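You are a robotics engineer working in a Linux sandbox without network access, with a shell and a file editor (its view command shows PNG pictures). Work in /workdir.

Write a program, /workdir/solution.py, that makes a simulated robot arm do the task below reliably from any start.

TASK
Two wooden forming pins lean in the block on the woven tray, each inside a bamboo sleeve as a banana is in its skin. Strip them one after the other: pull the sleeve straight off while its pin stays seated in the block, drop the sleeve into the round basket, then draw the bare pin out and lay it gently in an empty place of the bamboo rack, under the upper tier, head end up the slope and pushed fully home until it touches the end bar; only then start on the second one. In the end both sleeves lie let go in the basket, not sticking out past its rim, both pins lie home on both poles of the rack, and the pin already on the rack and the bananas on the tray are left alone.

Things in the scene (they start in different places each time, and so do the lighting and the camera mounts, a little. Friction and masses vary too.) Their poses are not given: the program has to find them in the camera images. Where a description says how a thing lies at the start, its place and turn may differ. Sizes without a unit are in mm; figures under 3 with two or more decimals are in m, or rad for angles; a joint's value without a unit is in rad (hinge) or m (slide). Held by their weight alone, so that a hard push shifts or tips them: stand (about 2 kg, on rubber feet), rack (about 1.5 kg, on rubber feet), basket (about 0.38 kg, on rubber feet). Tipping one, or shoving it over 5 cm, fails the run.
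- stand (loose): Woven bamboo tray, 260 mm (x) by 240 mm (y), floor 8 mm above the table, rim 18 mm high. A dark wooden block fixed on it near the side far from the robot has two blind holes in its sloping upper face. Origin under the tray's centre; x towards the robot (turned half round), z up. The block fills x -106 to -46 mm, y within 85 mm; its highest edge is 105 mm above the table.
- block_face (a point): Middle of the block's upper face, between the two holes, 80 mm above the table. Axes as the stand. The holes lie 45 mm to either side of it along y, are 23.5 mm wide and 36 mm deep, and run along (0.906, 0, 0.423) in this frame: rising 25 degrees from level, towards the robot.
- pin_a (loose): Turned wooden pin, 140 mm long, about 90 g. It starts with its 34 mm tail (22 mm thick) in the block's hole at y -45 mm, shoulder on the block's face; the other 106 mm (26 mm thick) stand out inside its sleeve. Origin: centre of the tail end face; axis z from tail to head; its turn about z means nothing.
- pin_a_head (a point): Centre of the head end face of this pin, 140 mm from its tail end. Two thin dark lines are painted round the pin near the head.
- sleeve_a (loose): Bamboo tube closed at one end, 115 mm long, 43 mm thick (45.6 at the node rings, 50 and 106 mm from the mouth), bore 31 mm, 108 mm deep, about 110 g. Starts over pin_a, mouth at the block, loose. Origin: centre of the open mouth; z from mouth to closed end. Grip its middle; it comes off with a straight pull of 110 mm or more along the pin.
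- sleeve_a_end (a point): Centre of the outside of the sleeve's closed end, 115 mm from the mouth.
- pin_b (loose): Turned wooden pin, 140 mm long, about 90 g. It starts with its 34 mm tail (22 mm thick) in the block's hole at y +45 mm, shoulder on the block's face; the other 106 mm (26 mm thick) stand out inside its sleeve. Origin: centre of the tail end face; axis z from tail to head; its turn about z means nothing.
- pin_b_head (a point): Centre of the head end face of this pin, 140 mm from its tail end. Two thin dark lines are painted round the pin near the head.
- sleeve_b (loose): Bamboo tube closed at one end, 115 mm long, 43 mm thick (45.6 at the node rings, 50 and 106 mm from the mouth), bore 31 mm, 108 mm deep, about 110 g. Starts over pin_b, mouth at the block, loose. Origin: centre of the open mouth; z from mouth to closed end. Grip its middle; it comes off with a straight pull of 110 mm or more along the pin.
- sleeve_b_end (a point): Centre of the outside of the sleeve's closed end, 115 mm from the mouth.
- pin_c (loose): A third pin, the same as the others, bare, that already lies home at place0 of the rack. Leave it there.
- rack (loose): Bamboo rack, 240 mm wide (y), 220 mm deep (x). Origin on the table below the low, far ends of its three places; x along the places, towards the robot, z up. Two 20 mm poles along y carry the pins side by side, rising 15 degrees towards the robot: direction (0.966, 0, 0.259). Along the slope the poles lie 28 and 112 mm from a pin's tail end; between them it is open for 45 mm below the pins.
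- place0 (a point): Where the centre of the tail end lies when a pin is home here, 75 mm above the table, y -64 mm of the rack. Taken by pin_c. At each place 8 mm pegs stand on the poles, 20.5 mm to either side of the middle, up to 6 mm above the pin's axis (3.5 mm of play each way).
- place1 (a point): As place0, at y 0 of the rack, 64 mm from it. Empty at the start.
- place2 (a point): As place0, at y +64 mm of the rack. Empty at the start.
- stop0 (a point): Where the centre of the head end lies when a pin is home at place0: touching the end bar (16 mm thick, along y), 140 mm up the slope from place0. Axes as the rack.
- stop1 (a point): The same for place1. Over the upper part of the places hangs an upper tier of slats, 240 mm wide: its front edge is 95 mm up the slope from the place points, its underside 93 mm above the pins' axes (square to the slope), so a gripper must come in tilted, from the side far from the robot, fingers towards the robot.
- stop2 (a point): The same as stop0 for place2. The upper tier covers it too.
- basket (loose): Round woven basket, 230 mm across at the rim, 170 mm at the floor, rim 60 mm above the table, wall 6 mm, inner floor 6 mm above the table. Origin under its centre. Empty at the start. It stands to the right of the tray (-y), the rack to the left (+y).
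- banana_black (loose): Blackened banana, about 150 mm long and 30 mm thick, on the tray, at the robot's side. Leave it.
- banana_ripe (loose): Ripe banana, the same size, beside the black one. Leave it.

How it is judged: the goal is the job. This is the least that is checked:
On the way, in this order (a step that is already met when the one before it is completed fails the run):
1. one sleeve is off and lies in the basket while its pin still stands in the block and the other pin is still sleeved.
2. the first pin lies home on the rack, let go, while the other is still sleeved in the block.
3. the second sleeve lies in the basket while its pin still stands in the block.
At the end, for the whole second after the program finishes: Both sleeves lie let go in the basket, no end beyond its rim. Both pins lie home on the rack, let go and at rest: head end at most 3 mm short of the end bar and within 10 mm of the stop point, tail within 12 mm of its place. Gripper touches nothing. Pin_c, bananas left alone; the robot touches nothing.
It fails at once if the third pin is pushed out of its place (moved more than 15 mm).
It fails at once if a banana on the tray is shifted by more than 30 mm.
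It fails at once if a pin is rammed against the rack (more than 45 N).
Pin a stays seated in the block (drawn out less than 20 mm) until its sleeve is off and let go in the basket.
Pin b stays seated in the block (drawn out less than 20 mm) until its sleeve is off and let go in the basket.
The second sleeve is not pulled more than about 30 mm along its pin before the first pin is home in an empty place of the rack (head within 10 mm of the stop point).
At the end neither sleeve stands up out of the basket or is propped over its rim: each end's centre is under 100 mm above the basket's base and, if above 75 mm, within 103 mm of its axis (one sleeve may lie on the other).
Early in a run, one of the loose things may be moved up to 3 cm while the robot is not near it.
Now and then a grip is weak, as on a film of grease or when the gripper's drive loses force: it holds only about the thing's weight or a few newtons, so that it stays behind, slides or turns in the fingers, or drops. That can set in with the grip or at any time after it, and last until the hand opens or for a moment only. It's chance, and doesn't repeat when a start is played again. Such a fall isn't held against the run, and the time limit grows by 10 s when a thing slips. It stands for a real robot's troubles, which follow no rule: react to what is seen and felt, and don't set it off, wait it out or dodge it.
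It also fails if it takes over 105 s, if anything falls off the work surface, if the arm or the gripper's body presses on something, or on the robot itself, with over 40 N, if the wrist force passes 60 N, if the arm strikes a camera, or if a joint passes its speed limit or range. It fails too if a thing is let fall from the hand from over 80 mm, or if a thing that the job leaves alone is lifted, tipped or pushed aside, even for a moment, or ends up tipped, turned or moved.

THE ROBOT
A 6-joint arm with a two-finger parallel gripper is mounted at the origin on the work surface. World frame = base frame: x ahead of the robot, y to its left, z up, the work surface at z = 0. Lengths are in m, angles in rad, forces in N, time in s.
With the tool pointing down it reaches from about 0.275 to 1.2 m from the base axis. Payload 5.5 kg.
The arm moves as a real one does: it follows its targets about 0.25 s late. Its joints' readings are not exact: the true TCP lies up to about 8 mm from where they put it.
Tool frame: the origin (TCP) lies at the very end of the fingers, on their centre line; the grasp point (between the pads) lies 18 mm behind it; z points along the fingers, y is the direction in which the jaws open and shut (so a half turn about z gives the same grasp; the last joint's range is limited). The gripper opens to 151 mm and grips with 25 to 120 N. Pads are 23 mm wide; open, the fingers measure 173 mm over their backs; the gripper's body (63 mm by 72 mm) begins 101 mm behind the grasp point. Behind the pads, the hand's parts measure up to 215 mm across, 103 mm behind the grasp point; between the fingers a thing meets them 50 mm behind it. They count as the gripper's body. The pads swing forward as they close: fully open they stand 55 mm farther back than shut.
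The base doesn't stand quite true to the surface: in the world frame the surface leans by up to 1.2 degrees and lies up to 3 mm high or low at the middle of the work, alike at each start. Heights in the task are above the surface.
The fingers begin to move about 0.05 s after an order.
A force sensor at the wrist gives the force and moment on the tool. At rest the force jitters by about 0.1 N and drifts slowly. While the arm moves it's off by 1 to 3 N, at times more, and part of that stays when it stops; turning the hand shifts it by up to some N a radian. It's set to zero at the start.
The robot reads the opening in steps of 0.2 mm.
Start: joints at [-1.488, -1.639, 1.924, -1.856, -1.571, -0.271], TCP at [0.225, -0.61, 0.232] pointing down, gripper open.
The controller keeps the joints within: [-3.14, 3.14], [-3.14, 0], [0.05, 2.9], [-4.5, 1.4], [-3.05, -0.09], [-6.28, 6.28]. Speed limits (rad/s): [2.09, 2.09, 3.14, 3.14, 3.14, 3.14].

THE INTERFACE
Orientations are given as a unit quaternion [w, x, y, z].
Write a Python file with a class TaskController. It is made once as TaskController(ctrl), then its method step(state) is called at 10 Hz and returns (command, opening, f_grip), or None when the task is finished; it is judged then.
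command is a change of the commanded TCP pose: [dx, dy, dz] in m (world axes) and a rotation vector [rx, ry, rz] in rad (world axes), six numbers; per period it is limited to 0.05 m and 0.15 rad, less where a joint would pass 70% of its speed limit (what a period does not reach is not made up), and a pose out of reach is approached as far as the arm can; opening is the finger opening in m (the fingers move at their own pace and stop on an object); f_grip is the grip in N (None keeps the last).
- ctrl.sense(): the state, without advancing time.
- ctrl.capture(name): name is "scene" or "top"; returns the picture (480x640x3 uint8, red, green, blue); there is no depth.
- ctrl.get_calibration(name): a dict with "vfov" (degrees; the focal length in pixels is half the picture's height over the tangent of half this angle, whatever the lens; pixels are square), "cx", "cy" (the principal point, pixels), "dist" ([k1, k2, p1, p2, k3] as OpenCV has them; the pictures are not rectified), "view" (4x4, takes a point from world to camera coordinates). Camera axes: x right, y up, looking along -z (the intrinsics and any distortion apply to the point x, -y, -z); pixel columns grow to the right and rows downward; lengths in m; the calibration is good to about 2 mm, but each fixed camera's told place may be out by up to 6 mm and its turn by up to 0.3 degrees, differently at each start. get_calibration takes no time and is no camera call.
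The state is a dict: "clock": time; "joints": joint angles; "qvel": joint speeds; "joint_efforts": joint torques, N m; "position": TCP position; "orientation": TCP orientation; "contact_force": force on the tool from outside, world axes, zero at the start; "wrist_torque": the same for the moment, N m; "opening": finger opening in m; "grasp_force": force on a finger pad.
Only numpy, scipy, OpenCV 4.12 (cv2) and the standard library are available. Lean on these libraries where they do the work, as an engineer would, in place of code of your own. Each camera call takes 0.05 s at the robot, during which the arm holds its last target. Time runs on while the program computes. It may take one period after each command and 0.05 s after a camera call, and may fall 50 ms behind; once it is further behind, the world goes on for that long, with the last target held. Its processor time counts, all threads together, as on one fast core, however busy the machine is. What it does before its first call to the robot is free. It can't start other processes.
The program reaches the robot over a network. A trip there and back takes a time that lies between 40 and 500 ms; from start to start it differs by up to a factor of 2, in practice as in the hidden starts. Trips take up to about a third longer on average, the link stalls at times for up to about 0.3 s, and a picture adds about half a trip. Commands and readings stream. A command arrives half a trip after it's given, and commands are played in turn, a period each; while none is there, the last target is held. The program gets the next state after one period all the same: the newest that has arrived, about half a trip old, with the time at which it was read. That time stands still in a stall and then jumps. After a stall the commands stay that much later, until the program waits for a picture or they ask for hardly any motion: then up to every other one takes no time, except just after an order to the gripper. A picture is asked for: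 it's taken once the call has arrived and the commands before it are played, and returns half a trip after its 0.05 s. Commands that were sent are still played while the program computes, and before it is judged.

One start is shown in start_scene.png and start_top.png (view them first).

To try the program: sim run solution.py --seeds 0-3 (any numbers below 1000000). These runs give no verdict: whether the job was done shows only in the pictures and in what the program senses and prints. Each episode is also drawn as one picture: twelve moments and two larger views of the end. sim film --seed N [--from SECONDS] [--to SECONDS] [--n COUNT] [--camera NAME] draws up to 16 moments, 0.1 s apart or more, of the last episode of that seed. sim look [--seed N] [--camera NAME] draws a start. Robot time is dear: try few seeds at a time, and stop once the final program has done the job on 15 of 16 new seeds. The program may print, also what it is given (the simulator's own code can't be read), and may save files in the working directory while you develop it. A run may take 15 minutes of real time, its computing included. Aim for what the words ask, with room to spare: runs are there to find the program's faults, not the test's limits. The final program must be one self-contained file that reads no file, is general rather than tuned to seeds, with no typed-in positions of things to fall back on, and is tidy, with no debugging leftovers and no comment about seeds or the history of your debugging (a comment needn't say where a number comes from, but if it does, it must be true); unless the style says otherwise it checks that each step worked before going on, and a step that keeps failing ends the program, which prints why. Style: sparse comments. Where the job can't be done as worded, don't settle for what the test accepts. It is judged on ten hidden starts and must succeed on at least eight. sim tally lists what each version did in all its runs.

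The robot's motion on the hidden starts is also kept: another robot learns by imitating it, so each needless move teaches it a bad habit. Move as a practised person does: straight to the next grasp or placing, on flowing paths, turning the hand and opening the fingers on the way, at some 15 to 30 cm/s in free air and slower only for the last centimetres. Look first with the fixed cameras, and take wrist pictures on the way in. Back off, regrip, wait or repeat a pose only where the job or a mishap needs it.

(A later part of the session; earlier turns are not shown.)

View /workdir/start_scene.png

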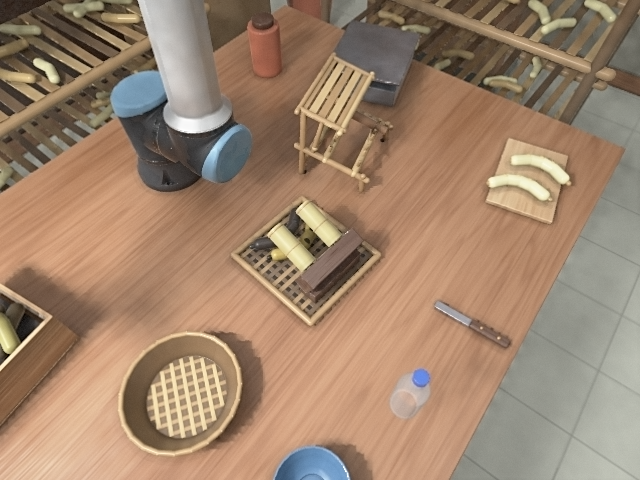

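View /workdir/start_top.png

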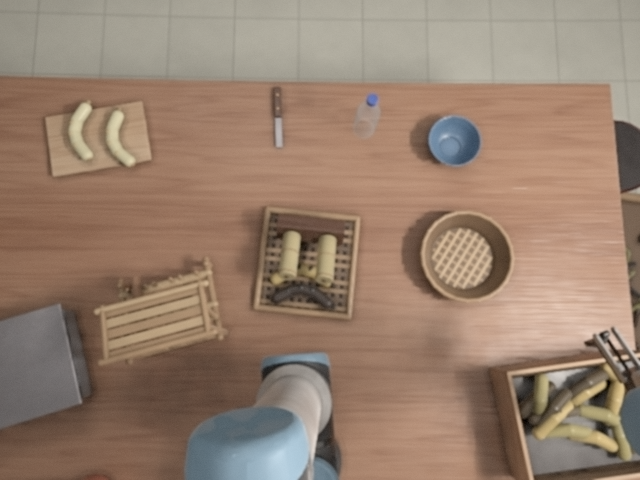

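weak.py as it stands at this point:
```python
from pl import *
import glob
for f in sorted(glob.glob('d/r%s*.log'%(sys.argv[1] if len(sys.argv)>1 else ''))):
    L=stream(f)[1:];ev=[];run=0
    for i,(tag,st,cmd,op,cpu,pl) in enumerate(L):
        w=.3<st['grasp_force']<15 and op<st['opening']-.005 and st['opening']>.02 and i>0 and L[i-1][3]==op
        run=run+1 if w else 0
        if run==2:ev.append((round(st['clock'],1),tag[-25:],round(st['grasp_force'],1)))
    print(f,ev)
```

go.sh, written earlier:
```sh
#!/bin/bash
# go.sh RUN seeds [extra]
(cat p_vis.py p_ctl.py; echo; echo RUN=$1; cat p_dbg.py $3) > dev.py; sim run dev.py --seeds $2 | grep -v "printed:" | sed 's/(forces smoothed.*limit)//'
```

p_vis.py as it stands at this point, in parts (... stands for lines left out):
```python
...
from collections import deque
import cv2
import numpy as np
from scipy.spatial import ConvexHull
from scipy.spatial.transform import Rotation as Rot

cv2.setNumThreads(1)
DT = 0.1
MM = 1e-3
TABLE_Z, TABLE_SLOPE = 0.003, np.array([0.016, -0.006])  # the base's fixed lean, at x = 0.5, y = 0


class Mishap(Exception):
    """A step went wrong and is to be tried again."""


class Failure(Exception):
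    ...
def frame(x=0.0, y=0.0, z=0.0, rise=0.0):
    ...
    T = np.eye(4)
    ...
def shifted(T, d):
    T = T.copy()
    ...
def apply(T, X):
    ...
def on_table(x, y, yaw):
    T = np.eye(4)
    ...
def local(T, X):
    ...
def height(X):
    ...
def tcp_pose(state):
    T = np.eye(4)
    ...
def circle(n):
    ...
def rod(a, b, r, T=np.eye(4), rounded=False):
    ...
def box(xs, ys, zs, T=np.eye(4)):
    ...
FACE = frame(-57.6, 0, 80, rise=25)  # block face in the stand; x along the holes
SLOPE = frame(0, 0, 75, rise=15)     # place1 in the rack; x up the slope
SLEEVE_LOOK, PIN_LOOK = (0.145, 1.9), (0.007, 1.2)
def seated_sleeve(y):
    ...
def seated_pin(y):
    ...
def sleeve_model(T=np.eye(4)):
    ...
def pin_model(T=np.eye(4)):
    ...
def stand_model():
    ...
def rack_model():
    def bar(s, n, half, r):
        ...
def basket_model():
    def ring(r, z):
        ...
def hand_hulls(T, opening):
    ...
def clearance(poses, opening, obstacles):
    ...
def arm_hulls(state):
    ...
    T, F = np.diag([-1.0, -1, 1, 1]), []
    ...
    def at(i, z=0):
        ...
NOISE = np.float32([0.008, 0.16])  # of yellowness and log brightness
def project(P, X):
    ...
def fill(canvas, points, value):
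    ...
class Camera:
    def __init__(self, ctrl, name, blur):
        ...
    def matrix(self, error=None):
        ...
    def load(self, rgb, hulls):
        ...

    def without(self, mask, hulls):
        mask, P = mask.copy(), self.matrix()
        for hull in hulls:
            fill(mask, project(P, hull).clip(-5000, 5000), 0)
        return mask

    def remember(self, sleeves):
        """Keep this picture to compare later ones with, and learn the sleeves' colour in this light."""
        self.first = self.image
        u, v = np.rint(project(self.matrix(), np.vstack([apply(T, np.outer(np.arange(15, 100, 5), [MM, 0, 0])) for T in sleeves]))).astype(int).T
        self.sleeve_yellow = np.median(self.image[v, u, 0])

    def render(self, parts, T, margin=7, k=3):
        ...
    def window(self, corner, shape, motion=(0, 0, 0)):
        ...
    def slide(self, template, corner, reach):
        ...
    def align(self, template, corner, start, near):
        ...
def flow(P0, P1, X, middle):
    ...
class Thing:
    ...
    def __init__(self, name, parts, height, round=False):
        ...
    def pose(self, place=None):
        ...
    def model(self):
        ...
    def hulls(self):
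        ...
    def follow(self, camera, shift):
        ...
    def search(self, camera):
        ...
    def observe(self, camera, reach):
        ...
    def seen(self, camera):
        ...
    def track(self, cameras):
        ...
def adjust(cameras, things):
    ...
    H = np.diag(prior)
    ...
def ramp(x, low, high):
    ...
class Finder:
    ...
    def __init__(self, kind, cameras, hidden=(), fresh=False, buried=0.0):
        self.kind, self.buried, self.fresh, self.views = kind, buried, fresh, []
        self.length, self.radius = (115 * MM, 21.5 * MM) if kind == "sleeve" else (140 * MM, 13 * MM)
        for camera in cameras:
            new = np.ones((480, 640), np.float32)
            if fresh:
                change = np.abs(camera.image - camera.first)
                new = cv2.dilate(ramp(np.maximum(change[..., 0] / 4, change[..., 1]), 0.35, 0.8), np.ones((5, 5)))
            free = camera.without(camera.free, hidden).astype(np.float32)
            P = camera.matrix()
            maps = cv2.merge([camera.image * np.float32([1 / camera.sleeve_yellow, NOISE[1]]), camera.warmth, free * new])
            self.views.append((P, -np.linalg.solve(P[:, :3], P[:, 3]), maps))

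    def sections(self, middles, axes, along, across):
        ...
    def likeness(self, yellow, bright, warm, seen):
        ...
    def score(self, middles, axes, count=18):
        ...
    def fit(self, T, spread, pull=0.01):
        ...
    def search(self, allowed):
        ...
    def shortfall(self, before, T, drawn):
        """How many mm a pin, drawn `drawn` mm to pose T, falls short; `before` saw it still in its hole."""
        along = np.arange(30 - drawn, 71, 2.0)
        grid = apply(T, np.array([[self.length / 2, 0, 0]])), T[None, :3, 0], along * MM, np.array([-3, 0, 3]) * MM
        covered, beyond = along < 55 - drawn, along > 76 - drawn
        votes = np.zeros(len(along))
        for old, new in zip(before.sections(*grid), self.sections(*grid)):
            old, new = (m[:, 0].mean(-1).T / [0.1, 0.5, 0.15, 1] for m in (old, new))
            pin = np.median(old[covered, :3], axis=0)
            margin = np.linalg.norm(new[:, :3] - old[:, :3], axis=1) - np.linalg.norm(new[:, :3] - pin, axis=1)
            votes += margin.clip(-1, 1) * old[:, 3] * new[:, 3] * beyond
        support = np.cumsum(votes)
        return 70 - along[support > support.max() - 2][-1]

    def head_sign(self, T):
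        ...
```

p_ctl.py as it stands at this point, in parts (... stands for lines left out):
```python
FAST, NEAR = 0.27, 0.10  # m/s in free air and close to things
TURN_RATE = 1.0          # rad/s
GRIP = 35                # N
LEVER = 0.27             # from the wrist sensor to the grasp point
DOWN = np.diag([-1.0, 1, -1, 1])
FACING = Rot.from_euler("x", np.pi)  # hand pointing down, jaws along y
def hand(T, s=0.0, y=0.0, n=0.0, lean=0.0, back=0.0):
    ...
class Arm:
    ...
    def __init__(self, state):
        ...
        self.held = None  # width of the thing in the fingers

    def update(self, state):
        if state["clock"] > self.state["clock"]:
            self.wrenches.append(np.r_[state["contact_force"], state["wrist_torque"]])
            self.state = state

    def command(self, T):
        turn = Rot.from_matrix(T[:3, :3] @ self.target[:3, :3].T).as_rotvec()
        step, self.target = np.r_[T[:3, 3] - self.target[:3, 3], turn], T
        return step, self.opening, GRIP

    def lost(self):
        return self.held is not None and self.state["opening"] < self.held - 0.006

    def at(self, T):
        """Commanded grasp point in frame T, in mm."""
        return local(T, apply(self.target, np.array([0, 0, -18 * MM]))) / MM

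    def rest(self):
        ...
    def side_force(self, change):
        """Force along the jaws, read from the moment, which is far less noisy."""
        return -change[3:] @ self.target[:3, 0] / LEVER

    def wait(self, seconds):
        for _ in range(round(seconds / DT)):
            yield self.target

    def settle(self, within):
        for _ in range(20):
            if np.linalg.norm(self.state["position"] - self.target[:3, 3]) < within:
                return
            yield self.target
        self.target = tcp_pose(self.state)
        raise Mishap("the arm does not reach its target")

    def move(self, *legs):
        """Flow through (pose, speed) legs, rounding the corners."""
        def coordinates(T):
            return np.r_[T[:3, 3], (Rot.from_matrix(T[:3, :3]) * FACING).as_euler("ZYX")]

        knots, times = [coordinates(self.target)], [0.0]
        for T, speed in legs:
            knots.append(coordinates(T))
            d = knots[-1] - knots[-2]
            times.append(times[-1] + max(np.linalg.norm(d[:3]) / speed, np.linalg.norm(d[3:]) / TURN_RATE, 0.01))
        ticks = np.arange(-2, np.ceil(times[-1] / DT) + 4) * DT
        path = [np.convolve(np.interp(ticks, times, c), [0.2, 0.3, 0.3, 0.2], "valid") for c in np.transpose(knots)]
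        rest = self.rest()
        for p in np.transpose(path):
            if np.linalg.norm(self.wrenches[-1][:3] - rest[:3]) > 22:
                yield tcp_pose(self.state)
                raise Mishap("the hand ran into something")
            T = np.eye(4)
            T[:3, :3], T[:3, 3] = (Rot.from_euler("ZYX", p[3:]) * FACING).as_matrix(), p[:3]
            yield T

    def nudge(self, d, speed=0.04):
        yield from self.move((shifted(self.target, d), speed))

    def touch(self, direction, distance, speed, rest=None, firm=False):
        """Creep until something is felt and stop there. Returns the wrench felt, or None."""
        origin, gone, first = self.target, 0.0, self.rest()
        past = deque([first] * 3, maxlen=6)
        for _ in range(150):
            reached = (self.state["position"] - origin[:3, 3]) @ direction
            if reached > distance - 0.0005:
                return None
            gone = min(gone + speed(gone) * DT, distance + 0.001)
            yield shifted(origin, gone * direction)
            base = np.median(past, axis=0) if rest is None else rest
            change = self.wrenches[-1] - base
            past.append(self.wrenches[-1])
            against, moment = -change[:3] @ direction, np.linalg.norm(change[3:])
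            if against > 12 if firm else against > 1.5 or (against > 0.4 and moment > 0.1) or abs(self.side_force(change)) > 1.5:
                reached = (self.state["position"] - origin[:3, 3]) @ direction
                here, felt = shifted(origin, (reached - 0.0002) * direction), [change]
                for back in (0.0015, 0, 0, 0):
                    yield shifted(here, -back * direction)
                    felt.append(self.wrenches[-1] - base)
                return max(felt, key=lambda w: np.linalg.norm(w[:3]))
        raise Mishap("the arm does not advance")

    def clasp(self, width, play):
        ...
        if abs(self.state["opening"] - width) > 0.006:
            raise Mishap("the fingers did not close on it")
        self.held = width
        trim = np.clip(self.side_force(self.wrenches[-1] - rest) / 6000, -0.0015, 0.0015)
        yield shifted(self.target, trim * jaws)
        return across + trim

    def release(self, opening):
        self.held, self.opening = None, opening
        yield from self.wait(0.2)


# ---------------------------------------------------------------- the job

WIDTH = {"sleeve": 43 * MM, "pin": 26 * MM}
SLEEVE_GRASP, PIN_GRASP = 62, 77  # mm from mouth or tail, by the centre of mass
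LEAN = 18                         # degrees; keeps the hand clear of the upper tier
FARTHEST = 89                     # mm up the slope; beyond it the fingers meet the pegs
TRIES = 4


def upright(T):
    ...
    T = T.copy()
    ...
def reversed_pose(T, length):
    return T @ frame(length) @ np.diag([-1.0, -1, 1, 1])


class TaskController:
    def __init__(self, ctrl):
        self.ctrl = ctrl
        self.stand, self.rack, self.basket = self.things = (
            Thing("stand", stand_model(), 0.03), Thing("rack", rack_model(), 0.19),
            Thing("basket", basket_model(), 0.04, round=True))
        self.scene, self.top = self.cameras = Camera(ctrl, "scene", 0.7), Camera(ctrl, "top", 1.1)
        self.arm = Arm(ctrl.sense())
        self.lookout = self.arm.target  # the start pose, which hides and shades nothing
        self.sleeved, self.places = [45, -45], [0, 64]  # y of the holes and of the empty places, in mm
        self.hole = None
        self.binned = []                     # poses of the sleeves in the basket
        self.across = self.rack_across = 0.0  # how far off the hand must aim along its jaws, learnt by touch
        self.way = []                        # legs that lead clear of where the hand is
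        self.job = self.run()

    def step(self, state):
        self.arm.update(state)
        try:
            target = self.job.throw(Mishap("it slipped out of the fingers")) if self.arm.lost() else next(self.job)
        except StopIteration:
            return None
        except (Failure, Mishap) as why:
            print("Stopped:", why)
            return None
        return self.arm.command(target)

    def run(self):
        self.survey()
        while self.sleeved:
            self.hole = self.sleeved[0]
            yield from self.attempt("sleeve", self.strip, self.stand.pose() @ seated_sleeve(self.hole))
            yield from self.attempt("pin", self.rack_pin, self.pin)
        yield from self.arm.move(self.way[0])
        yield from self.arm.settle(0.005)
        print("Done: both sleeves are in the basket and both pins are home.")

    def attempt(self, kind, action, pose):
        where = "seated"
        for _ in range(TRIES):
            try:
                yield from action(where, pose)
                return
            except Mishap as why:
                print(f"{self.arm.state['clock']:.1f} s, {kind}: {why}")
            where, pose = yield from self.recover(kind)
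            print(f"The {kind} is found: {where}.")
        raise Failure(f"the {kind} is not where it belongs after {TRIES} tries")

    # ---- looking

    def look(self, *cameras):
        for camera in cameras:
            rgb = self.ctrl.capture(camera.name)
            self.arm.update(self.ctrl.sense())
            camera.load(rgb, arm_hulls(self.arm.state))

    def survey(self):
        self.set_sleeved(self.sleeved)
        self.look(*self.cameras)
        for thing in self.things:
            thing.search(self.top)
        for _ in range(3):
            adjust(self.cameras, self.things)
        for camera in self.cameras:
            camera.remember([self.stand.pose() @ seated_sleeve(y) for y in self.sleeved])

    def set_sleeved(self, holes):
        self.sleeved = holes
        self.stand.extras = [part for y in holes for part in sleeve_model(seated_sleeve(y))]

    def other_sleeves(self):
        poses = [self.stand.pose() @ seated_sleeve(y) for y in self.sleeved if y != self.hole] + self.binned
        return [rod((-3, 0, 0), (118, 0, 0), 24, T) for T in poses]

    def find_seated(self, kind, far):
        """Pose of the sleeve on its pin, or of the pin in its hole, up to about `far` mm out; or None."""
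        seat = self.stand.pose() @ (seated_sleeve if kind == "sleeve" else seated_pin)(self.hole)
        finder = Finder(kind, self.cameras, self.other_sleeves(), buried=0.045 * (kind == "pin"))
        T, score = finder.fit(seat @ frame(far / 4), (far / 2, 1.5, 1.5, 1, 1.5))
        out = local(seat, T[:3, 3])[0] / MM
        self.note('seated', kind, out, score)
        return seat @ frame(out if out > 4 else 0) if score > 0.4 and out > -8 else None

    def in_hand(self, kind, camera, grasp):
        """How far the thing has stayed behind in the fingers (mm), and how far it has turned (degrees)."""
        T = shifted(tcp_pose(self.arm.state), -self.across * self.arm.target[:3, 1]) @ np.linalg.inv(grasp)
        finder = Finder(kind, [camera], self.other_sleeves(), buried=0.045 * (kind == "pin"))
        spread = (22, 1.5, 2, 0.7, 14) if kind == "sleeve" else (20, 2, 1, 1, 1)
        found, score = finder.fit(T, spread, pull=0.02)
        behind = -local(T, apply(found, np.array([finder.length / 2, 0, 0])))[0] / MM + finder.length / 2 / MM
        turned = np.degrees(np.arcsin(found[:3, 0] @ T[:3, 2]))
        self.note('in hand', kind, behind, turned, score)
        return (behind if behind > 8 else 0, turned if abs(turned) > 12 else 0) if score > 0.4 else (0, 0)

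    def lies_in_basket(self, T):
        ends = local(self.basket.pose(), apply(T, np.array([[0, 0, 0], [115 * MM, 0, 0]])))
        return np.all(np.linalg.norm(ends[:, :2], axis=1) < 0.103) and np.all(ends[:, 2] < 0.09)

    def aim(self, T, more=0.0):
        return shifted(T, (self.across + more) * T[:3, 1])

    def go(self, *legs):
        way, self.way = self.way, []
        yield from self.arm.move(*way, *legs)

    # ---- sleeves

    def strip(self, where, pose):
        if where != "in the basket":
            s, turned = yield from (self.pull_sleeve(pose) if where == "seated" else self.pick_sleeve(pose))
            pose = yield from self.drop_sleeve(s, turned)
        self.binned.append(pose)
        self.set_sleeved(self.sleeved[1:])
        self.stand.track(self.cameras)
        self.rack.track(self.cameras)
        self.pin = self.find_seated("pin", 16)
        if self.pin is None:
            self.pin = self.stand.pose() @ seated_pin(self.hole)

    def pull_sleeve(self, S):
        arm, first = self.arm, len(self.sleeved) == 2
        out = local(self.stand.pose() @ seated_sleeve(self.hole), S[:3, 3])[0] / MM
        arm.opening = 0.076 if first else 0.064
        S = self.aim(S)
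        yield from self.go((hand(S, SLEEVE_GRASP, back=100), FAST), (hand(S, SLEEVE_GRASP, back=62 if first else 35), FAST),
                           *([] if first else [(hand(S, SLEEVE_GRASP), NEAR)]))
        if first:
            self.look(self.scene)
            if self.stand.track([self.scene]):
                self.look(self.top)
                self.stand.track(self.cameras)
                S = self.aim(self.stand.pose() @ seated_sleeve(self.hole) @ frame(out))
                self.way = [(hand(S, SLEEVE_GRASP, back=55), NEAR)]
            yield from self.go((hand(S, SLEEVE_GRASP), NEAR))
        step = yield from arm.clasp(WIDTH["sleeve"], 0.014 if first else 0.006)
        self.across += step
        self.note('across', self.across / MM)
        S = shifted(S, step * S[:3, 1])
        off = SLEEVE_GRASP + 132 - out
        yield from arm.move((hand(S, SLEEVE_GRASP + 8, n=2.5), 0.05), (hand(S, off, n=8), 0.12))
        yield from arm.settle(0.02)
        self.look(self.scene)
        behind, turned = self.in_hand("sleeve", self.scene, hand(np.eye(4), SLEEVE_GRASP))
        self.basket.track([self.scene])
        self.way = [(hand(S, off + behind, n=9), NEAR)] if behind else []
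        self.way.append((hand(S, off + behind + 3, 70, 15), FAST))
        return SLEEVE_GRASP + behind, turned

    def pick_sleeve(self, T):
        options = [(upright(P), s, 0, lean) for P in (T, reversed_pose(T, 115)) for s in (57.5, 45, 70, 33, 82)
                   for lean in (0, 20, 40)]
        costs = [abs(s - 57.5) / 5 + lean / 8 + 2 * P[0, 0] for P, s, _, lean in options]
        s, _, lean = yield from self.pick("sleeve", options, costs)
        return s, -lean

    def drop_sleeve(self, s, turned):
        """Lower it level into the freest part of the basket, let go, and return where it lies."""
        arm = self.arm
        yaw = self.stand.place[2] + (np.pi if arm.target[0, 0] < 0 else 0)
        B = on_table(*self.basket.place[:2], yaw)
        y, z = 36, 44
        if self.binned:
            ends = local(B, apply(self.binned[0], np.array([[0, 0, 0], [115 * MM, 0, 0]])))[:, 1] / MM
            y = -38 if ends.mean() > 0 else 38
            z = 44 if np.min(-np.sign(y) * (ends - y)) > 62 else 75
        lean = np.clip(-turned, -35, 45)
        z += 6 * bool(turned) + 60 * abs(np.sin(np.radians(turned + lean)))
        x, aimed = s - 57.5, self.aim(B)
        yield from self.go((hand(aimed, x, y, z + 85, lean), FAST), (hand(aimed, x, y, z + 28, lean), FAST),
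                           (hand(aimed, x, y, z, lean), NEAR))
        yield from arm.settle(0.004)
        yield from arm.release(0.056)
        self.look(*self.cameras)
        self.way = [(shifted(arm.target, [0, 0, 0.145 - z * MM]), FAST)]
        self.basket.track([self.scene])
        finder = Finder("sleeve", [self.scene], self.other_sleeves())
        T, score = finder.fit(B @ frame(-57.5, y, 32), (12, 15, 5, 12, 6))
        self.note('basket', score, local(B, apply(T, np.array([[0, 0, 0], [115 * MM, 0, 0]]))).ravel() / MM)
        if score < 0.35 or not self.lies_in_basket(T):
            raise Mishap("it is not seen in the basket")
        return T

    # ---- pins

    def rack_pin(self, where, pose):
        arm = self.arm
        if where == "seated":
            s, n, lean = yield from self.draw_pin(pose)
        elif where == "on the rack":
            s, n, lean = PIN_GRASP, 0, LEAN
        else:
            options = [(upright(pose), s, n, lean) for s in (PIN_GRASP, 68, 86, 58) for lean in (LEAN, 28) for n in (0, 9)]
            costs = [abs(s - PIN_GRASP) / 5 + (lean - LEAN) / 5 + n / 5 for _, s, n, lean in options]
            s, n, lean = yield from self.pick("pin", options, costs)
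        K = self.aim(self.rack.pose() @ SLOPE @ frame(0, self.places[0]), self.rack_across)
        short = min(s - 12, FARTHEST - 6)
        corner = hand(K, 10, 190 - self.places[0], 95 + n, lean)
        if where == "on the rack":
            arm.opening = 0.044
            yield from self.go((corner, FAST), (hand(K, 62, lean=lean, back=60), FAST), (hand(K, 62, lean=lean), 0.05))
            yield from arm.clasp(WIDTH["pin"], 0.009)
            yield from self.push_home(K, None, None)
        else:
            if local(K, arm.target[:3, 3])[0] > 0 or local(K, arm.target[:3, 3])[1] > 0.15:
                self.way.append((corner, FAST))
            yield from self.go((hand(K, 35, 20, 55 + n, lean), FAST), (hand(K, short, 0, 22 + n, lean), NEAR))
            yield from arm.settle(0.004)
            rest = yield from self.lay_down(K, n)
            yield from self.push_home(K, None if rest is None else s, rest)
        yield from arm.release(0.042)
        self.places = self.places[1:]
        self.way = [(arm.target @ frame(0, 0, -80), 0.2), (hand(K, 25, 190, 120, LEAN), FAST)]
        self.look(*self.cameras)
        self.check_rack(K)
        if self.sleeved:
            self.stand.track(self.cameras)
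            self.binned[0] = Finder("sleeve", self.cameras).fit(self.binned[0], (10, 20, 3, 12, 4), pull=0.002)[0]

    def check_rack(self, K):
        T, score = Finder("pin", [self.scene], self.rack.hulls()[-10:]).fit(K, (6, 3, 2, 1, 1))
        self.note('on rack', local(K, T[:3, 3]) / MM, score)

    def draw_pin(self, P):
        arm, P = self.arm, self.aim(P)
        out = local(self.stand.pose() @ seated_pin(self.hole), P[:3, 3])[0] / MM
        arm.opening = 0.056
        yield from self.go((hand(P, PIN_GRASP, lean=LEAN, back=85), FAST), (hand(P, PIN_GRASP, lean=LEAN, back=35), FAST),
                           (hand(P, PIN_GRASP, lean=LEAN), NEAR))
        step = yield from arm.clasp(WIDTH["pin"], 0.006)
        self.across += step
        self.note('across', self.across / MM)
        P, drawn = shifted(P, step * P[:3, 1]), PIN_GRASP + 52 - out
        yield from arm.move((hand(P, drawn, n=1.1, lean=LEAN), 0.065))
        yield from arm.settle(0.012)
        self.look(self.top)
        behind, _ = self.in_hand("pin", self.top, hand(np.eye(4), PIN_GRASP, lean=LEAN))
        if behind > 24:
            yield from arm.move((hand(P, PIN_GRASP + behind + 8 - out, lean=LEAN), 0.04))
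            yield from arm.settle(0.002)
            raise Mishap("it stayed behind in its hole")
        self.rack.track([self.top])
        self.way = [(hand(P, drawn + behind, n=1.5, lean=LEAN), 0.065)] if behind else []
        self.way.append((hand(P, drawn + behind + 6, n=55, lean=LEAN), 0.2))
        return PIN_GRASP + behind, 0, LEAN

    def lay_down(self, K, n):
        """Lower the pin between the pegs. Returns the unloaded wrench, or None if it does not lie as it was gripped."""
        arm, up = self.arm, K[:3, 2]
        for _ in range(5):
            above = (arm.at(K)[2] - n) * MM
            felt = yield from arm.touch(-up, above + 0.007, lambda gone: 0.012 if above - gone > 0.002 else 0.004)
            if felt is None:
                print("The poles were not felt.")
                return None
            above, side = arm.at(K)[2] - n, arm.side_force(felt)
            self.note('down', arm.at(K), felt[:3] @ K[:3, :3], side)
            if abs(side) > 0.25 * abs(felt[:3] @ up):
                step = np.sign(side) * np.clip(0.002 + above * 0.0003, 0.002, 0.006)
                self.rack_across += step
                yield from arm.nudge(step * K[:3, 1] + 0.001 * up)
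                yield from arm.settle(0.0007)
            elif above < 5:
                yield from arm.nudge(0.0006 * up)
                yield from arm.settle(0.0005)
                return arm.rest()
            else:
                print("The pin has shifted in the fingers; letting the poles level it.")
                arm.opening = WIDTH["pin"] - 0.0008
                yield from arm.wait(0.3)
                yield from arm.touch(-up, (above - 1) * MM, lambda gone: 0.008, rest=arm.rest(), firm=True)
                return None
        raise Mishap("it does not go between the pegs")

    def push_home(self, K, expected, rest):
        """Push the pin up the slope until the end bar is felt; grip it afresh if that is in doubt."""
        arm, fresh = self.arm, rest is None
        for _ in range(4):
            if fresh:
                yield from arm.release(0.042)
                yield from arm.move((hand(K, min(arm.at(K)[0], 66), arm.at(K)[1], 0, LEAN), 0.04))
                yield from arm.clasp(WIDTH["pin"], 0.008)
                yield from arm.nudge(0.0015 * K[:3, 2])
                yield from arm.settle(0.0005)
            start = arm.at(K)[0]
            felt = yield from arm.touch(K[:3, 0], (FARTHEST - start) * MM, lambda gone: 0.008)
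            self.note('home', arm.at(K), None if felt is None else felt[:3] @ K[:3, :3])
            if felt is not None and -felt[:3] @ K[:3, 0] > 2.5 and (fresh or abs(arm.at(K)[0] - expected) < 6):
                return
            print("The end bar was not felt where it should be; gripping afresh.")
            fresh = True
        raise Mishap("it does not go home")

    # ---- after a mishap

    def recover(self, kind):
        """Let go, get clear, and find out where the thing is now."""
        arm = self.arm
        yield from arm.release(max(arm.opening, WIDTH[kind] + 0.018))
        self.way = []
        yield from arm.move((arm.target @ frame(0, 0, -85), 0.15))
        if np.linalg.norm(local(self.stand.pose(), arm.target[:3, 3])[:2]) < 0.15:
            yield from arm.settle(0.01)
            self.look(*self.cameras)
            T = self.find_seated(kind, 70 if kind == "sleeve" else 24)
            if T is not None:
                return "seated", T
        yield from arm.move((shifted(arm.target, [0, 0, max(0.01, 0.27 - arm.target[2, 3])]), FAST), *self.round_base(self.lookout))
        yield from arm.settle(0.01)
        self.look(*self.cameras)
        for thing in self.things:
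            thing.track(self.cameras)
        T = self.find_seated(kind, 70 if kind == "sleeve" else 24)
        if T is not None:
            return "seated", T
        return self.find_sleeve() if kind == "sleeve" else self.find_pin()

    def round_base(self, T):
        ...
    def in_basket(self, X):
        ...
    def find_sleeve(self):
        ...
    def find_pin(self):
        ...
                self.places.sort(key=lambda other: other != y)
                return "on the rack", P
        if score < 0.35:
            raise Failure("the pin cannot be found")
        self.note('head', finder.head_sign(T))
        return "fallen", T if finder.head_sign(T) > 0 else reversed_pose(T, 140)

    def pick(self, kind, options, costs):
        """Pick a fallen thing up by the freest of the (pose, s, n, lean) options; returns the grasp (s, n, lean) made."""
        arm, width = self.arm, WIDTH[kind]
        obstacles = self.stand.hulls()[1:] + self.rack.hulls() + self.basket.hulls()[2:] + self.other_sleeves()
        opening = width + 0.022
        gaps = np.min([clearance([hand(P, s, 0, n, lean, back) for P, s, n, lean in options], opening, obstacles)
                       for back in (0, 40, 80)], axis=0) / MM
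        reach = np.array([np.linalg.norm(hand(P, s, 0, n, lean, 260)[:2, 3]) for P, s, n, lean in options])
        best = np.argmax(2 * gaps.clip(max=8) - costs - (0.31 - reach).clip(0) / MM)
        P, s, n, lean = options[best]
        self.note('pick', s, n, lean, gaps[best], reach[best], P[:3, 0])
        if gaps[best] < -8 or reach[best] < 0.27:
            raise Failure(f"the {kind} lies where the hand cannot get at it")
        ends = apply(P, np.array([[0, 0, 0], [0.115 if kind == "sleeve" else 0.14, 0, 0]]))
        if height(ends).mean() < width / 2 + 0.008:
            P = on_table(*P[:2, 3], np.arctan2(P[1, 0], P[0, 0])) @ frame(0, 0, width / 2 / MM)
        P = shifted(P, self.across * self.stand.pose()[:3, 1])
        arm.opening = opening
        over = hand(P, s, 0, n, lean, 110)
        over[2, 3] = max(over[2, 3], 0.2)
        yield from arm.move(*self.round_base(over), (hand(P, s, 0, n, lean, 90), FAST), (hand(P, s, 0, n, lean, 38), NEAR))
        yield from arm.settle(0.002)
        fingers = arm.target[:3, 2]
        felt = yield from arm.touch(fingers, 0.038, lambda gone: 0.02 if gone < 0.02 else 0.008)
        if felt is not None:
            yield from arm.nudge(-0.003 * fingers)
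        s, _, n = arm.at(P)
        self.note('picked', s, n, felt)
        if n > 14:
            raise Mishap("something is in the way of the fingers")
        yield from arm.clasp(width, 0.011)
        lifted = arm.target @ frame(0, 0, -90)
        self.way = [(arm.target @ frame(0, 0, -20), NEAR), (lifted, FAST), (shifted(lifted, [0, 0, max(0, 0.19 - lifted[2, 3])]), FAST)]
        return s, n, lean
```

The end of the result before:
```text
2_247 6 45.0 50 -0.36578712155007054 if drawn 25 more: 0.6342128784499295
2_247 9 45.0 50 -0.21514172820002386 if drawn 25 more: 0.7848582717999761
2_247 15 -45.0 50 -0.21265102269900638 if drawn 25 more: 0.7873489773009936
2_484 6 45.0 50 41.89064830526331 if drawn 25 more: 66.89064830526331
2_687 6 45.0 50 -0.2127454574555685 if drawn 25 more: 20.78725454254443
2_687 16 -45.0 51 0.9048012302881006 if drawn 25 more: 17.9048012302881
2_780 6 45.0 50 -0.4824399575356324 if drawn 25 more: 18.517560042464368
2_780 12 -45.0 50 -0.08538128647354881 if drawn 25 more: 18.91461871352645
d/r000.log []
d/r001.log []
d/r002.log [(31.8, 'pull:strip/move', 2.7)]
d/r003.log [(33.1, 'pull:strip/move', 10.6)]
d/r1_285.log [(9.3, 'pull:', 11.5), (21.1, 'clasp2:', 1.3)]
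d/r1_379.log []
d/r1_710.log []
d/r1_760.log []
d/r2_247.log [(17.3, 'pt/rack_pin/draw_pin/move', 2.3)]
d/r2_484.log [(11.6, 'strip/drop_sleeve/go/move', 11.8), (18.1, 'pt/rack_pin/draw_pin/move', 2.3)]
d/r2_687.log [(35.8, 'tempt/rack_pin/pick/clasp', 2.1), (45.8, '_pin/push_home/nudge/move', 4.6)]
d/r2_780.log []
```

```bash
cd /workdir; python3 - <<'E'
s=open('p_vis.py').read()
s=s.replace("        return 70 - along[support > support.max() - 2][-1]","        short = 70 - along[support > support.max() - 2][-1]\n        return short + 6 if short > 5 else 0  # blur makes the pin look longer")
s=s.replace('''    def remember(''','''    def sees(self, X, hulls):
        """Share of the points X that the hulls do not hide."""
        u, v = np.rint(project(self.matrix(), X)).astype(int).T
        return self.without(np.ones((480, 640), np.uint8), hulls)[v.clip(0, 479), u.clip(0, 639)].mean()

    def remember(''')
open('p_vis.py','w').write(s)
s=open('p_ctl.py').read()
def rep(a,b):
    global s
    assert s.count(a)==1,a
    s=s.replace(a,b)
def cut(a,b,new):
    global s
    i=s.index(a);j=s.index(b,i);s=s[:i]+new+s[j:]
cut("    def command","    def lost",'''    def command(self, T):
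        step, turn = T[:3, 3] - self.target[:3, 3], Rot.from_matrix(T[:3, :3] @ self.target[:3, :3].T).as_rotvec()
        share = 1 / max(1, np.linalg.norm(step) / 0.035, np.linalg.norm(turn) / 0.13)
        self.target = shifted(self.target, share * step)
        self.target[:3, :3] = Rot.from_rotvec(share * turn).as_matrix() @ self.target[:3, :3]
        return share * np.r_[step, turn], self.opening, GRIP

''')
cut("    def settle","    def move",'''    def settle(self, within):
        goal, rest = self.target, self.rest()
        for _ in range(2):
            for _ in range(20):
                if np.linalg.norm(self.state["position"] - goal[:3, 3]) < within:
                    return
                yield from self.guard(rest)
                yield goal
            self.target = tcp_pose(self.state)  # the controller has cut a step short
            yield from self.move((goal, NEAR))
        raise Mishap("the arm does not reach its target")

    def guard(self, rest):
        if np.linalg.norm(self.wrenches[-1][:3] - rest[:3]) > 22:
            here = tcp_pose(self.state)
            yield from (here for _ in range(3))
            raise Mishap("the hand ran into something")

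''')
rep('''            if np.linalg.norm(self.wrenches[-1][:3] - rest[:3]) > 22:
                yield tcp_pose(self.state)
                raise Mishap("the hand ran into something")
''','''            yield from self.guard(rest)
''')
rep("def touch(self, direction, distance, speed, rest=None, firm=False):","def touch(self, direction, distance, speed, firm=False):")
rep("base = np.median(past, axis=0) if rest is None else rest","base = first if firm else np.median(past, axis=0)")
rep("if against > 12 if firm else against > 1.5 or (against > 0.4 and moment > 0.1) or abs(self.side_force(change)) > 1.5:",
"light = against > 1.5 or (against > 0.4 and moment > 0.1) or abs(self.side_force(change)) > 1.5\n            if against > 24 or (light and not firm):")
rep('''    def release(self''','''    def ease(self):
        """Hold lightly, so that the thing slides in the fingers before it presses hard on anything."""
        self.opening = min(self.held - 0.0008, self.state["opening"] + 0.0011)

    def release(self''')
cut("    def attempt","    # ---- looking",'''    def attempt(self, kind, action, pose):
        where = "seated"
        for _ in range(TRIES):
            try:
                if where is None:
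                    where, pose = yield from self.recover(kind)
                    print(f"The {kind} is found: {where}.")
                return (yield from action(where, pose))
            except Mishap as why:
                print(f"{self.arm.state['clock']:.1f} s, {kind}: {why}")
                where, self.arm.held = None, None
        raise Failure(f"the {kind} is not where it belongs after {TRIES} tries")

''')
rep("score > 0.4 and out > -8 else None","score > 0.4 and out > -20 else None")
cut("    def in_hand","    def lies_in",'''    def sleeve_in_hand(self, T):
        """How far the sleeve has stayed behind pose T (mm), and how far it has turned in the fingers (degrees)."""
        finder = Finder("sleeve", [self.scene], self.other_sleeves())
        found, score = finder.fit(T, (22, 1.5, 2, 0.7, 14), pull=0.02)
        behind = 57.5 - local(T, apply(found, np.array([57.5 * MM, 0, 0])))[0] / MM
        turned = np.degrees(np.arcsin(found[:3, 0] @ T[:3, 2]))
        self.note('in hand', behind, turned, score)
        return (behind if behind > 14 else 0, turned if abs(turned) > 18 else 0) if score > 0.4 else (0, 0)

''')
rep('''        self.pin = self.find_seated("pin", 16)
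        if self.pin is None:
            self.pin = self.stand.pose() @ seated_pin(self.hole)
''','''        pin = self.find_seated("pin", 16)
        return self.stand.pose() @ seated_pin(self.hole) if pin is None else pin
''')
rep('''            yield from self.attempt("sleeve", self.strip, self.stand.pose() @ seated_sleeve(self.hole))
            yield from self.attempt("pin", self.rack_pin, self.pin)''','''            pin = yield from self.attempt("sleeve", self.strip, self.stand.pose() @ seated_sleeve(self.hole))
            yield from self.attempt("pin", self.rack_pin, pin)''')
rep('''        S = shifted(S, step * S[:3, 1])
''','''        S, gripped = shifted(S, step * S[:3, 1]), arm.target[:3, 3]
''')
rep('''self.in_hand("sleeve", self.scene, hand(np.eye(4), SLEEVE_GRASP))''','''self.sleeve_in_hand(shifted(S, arm.state["position"] - gripped - self.across * S[:3, 1]))''')
cut("    def draw_pin","    def lay_down",'''    def draw_pin(self, pin):
        arm, P = self.arm, self.aim(pin)
        out = local(self.stand.pose() @ seated_pin(self.hole), pin[:3, 3])[0] / MM
        before = {camera: Finder("pin", [camera]) for camera in self.cameras}
        arm.opening = 0.056
        yield from self.go((hand(P, PIN_GRASP, lean=LEAN, back=85), FAST), (hand(P, PIN_GRASP, lean=LEAN, back=35), FAST),
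                           (hand(P, PIN_GRASP, lean=LEAN), NEAR))
        step = yield from arm.clasp(WIDTH["pin"], 0.006)
        self.across += step
        self.note('across', self.across / MM)
        P, drawn, gripped = shifted(P, step * P[:3, 1]), PIN_GRASP + 52 - out, arm.target[:3, 3]
        yield from arm.move((hand(P, drawn, n=1.1, lean=LEAN), 0.065))
        yield from arm.settle(0.012)
        head = apply(pin, np.outer(np.arange(150, 195, 5) - out, [MM, 0, 0]))
        camera = max(self.top, self.scene, key=lambda c: c.sees(head, arm_hulls(arm.state)))
        self.look(camera)
        moved = arm.state["position"] - gripped
        behind = Finder("pin", [camera]).shortfall(before[camera], shifted(pin, moved), np.linalg.norm(moved) / MM)
        self.note('shortfall', camera.name, behind, camera.sees(head, arm_hulls(arm.state)))
        if behind > 25:
            yield from arm.move((hand(P, min(drawn, PIN_GRASP + behind + 6 - out), lean=LEAN), 0.04))
            yield from arm.settle(0.002)
            raise Mishap("it stayed behind in its hole")
        self.rack.track([camera])
        self.way = [(hand(P, drawn + behind, n=1.5, lean=LEAN), 0.065)] if behind else []
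        self.way.append((hand(P, drawn + behind + 6, n=55, lean=LEAN), 0.2))
        return PIN_GRASP + behind, 0, LEAN

''')
cut("    def lay_down","    # ---- after a mishap",'''    def lay_down(self, K, n):
        """Lower the pin between the pegs, and say whether the poles were felt."""
        arm, up = self.arm, K[:3, 2]
        arm.ease()
        for _ in range(5):
            above = (arm.at(K)[2] - n) * MM
            felt = yield from arm.touch(-up, above + 0.007, lambda gone: 0.014 if above - gone > 0.002 else 0.005)
            if felt is None:
                return False
            above, side = arm.at(K)[2] - n, arm.side_force(felt)
            self.note('down', arm.at(K), felt[:3] @ K[:3, :3], side)
            if abs(side) > max(1, 0.25 * abs(felt[:3] @ up)):
                step = np.sign(side) * np.clip(0.002 + above * 0.0003, 0.002, 0.006)
                self.rack_across += step
                yield from arm.nudge(step * K[:3, 1] + 0.001 * up)
                yield from arm.settle(0.0007)
                continue
            if above > 4:
                print("The pin has shifted in the fingers; letting the poles level it.")
                yield from arm.touch(-up, above * MM, lambda gone: 0.008, firm=True)
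            yield shifted(arm.target, 0.0008 * up)
            yield from arm.settle(0.0005)
            return True
        raise Mishap("it does not go between the pegs")

    def regrip(self, K):
        arm = self.arm
        yield from arm.release(0.042)
        yield from arm.move((hand(K, min(arm.at(K)[0], 66), arm.at(K)[1], 0, LEAN), 0.04))
        yield from arm.clasp(WIDTH["pin"], 0.008)
        arm.ease()
        yield shifted(arm.target, 0.0012 * K[:3, 2])
        yield from arm.settle(0.0005)

    def push_home(self, K, expected):
        """Push the pin up the slope until the end bar is felt; grip it afresh if that is in doubt."""
        arm = self.arm
        for _ in range(4):
            if expected is None:
                yield from self.regrip(K)
            felt = yield from arm.touch(K[:3, 0], (FARTHEST - arm.at(K)[0]) * MM, lambda gone: 0.008)
            self.note('home', arm.at(K), None if felt is None else felt[:3] @ K[:3, :3])
            if felt is not None and -felt[:3] @ K[:3, 0] > 2.5 and (expected is None or abs(arm.at(K)[0] - expected) < 6):
                return
            print("The end bar was not felt where it should be; gripping afresh.")
            expected = None
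        raise Mishap("it does not go home")

''')
rep('''(hand(K, 62, lean=lean), 0.05))
            yield from arm.clasp(WIDTH["pin"], 0.009)
            yield from self.push_home(K, None, None)''','''(hand(K, 62, lean=lean), 0.05))
            yield from self.push_home(K, None)''')
rep('''            rest = yield from self.lay_down(K, n)
            yield from self.push_home(K, None if rest is None else s, rest)''','''            laid = yield from self.lay_down(K, n)
            yield from self.push_home(K, s if laid else None)''')
rep("yield from arm.release(max(arm.opening, WIDTH[kind] + 0.018))","yield from arm.release(WIDTH[kind] + 0.018)")
rep('''        ends = apply(P, np.array([[0, 0, 0], [0.115 if kind == "sleeve" else 0.14, 0, 0]]))
        if height(ends).mean() < width / 2 + 0.008:
            P = on_table(*P[:2, 3], np.arctan2(P[1, 0], P[0, 0])) @ frame(0, 0, width / 2 / MM)
''','')
rep("felt = yield from arm.touch(fingers, 0.038, lambda gone: 0.02 if gone < 0.02 else 0.008)","felt = yield from arm.touch(fingers, 0.038 + n * MM, lambda gone: 0.015 if gone < 0.022 else 0.007)")
rep('''    def pick_sleeve(self, T):
''','''    def pick_sleeve(self, T):
        T = self.grounded("sleeve", T)
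''')
rep("            options = [(upright(pose), s, n, lean)","            pose = self.grounded(\"pin\", pose)\n            options = [(upright(pose), s, n, lean)")
rep('''    def pick(self, kind''','''    def grounded(self, kind, T):
        """The pose laid flat on the table or the tray's floor if it is close to that; heights are seen least well."""
        half, radius = LENGTH[kind] / 2, WIDTH[kind] / 2
        middle = apply(T, np.array([half, 0, 0]))
        floor = 0.008 * np.all(np.abs(local(self.stand.pose(), middle)[:2]) < [0.125, 0.115])
        if height(middle) > floor + radius + 0.011 or abs(T[2, 0]) > 0.17:
            return shifted(T, [0, 0, -0.003])
        return on_table(*middle[:2], np.arctan2(T[1, 0], T[0, 0])) @ frame(-half / MM, 0, (floor + radius) / MM)

    def pick(self, kind''')
rep('WIDTH = {"sleeve": 43 * MM, "pin": 26 * MM}\n','')
open('p_ctl.py','w').write(s)
s=open('p_vis.py').read()
rep('''self.length, self.radius = (115 * MM, 21.5 * MM) if kind == "sleeve" else (140 * MM, 13 * MM)''','self.length, self.radius = LENGTH[kind], WIDTH[kind] / 2')
rep("TABLE_Z, TABLE",'LENGTH = {"sleeve": 115 * MM, "pin": 140 * MM}\nWIDTH = {"sleeve": 43 * MM, "pin": 26 * MM}\nTABLE_Z, TABLE')
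open('p_vis.py','w').write(s)
E
./go.sh 3 10-13; python3 weak.py 3
```

```text
seed 10: ran (55.93 s, 2.85 s of it while the program computed)
  peaks : {'wrist_N': 8.0, 'joint_speed': 0.26}
    /workdir/d/r3_484
     8.8 across 1.42
     10.7 in hand 5.75 2.41 1.04
       moved basket [  7.  -20.1   0. ]
     14.2 basket 0.59 [-49.75  40.44  26.83  64.95  40.93  35.16]
     14.2 seated pin -3.47 0.89
     18.7 across 1.4
     20.1 shortfall top 0 1.0
     25.7 down [65.    0.   -0.48] [-0.36 -0.31  5.64] -0.36
     28.6 home [77.37 -0.    0.32] [-7.63 -0.41 -0.6 ]
     29.3 on rack [-1.36  0.93 -0.41] 0.55
     33.5 across 1.24
     35.4 in hand 5.15 1.61 0.88
     38.8 basket 0.73 [-59.58 -26.07  31.6   55.37 -23.48  33.62]
     38.8 seated pin -5.6 0.87
     43.3 across 1.1
     44.7 shortfall top 0 1.0
     49.7 down [65.    0.   -0.47] [ 0.22 -0.57  6.39] -0.55
     52.7 home [79.37  0.    0.33] [-6.89 -0.2  -0.14]
     53.3 on rack [-14.96   2.87  -0.82] 0.9
    Done: both sleeves are in the basket and both pins are home.
seed 11: ran (67.67 s, 3.02 s of it while the program computed)
  peaks : {'wrist_N': 9.42, 'joint_speed': 0.28}
    /workdir/d/r3_687
     8.5 across -1.5
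     10.3 in hand 8.89 7.42 0.86
       moved basket [-9.3 25.3  0. ]
     13.7 basket 0.58 [-62.53  38.5   32.36  52.46  38.34  30.86]
     13.7 seated pin -10.74 0.7
     18.1 across -1.75
     19.5 shortfall top 47.65 1.0
    19.9 s, pin: it stayed behind in its hole
     21.6 seated pin -8.87 0.93
    The pin is found: seated.
     24.3 across -1.87
     25.7 shortfall top 0 1.0
     31.3 down [65. -0. -1.] [0.89 0.44 8.25] 0.48
     33.7 home [74.52 -0.   -0.2 ] [-5.75 -0.05 -0.92]
     34.3 on rack [-3.68  2.63 -2.21] 0.62
     38.4 across -2.02
     40.4 in hand 9.74 5.43 0.8
       moved basket [2.7 0.5 0. ]
     43.8 basket 0.64 [-61.68 -43.75  38.7   52.82 -49.12  29.41]
     43.8 seated pin -8.88 0.73
     48.3 across -2.3
     49.9 shortfall top 48.8 1.0
    50.3 s, pin: it stayed behind in its hole
     52.0 seated pin -10.15 0.86
    The pin is found: seated.
     55.0 across -2.48
     56.6 shortfall top 0 1.0
     61.8 down [65.   -0.   -0.98] [ 1.95  0.16 10.8 ] 0.09
     64.5 home [76.14 -0.   -0.18] [-5.82  0.21 -0.23]
     65.2 on rack [-2.22  2.5  -1.02] 0.83
    Done: both sleeves are in the basket and both pins are home.
seed 12: ran (55.47 s, 2.65 s of it while the program computed)
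  peaks : {'wrist_N': 10.89, 'joint_speed': 0.27}
    /workdir/d/r3_780
     8.9 across 0.06
     10.7 in hand 7.24 6.11 0.88
       moved basket [-13.3   9.5   0. ]
     14.1 basket 0.97 [-58.99  30.39  30.95  55.92  26.31  32.81]
     14.1 seated pin -2.49 0.88
     18.4 across 0.16
     19.8 shortfall top 0 1.0
     25.4 down [65.   -0.   -0.98] [1.23 0.8  8.74] 0.89
     28.3 home [78.5   0.   -0.18] [-6.22  0.13 -0.55]
     28.9 on rack [-1.98  1.51 -1.12] 0.27
     33.0 across -0.05
     35.0 in hand 5.47 7.03 0.75
     38.5 basket 0.94 [-61.13 -41.4   29.66  53.59 -48.14  34.02]
     38.5 seated pin -1.28 0.8
     42.8 across -0.2
     44.2 shortfall top 0 1.0
     49.1 down [65.   -0.   -0.65] [ 1.47  0.9  10.78] 0.9
     52.3 home [79.79  0.    0.15] [-5.78  0.11 -0.55]
     53.0 on rack [-2.67  1.15 -0.92] 0.64
    Done: both sleeves are in the basket and both pins are home.
seed 13: ran (55.59 s, 2.16 s of it while the program computed)
  peaks : {'wrist_N': 14.58, 'joint_speed': 0.25}
    /workdir/d/r3_553
     8.3 across 0.45
     10.3 in hand 2.01 4.67 1.05
       moved basket [ -6.3 -26.6   0. ]
     13.8 basket 0.96 [-59.62  28.9   29.94  55.35  27.24  31.54]
     13.8 seated pin -1.32 0.86
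     18.2 across 2.02
     19.7 shortfall top 0 1.0
     25.6 down [65.    0.   -0.68] [ 3.09  0.13 15.62] -0.36
     28.4 home [76.37  0.    0.12] [-6.52 -0.32 -0.2 ]
     29.1 on rack [ 2.29  2.55 -1.28] 0.61
     33.2 across 1.92
     35.1 in hand 3.19 4.0 0.78
     38.3 basket 0.94 [-60.07 -43.08  33.47  54.86 -44.15  29.62]
     38.3 seated pin -3.4 0.8
     42.9 across 1.87
     44.5 shortfall top 0 1.0
     49.5 down [65.   -0.   -0.87] [ 1.85 -0.37 10.73] -0.36
     52.4 home [78.49 -0.   -0.07] [-5.98 -0.42 -0.29]
     53.1 on rack [ 0.02  1.09 -0.65] 0.77
    Done: both sleeves are in the basket and both pins are home.
seed 10 drawn, picture: /workdir/pics/film_30_10.png
seed 11 drawn, picture: /workdir/pics/film_30_11.png
seed 12 drawn, picture: /workdir/pics/film_30_12.png
seed 13 drawn, picture: /workdir/pics/film_30_13.png
4 run
d/r3_484.log []
d/r3_553.log []
d/r3_687.log [(18.3, 'pt/rack_pin/draw_pin/move', 7.0), (48.6, 'pt/rack_pin/draw_pin/move', 14.9)]
d/r3_780.log []
```

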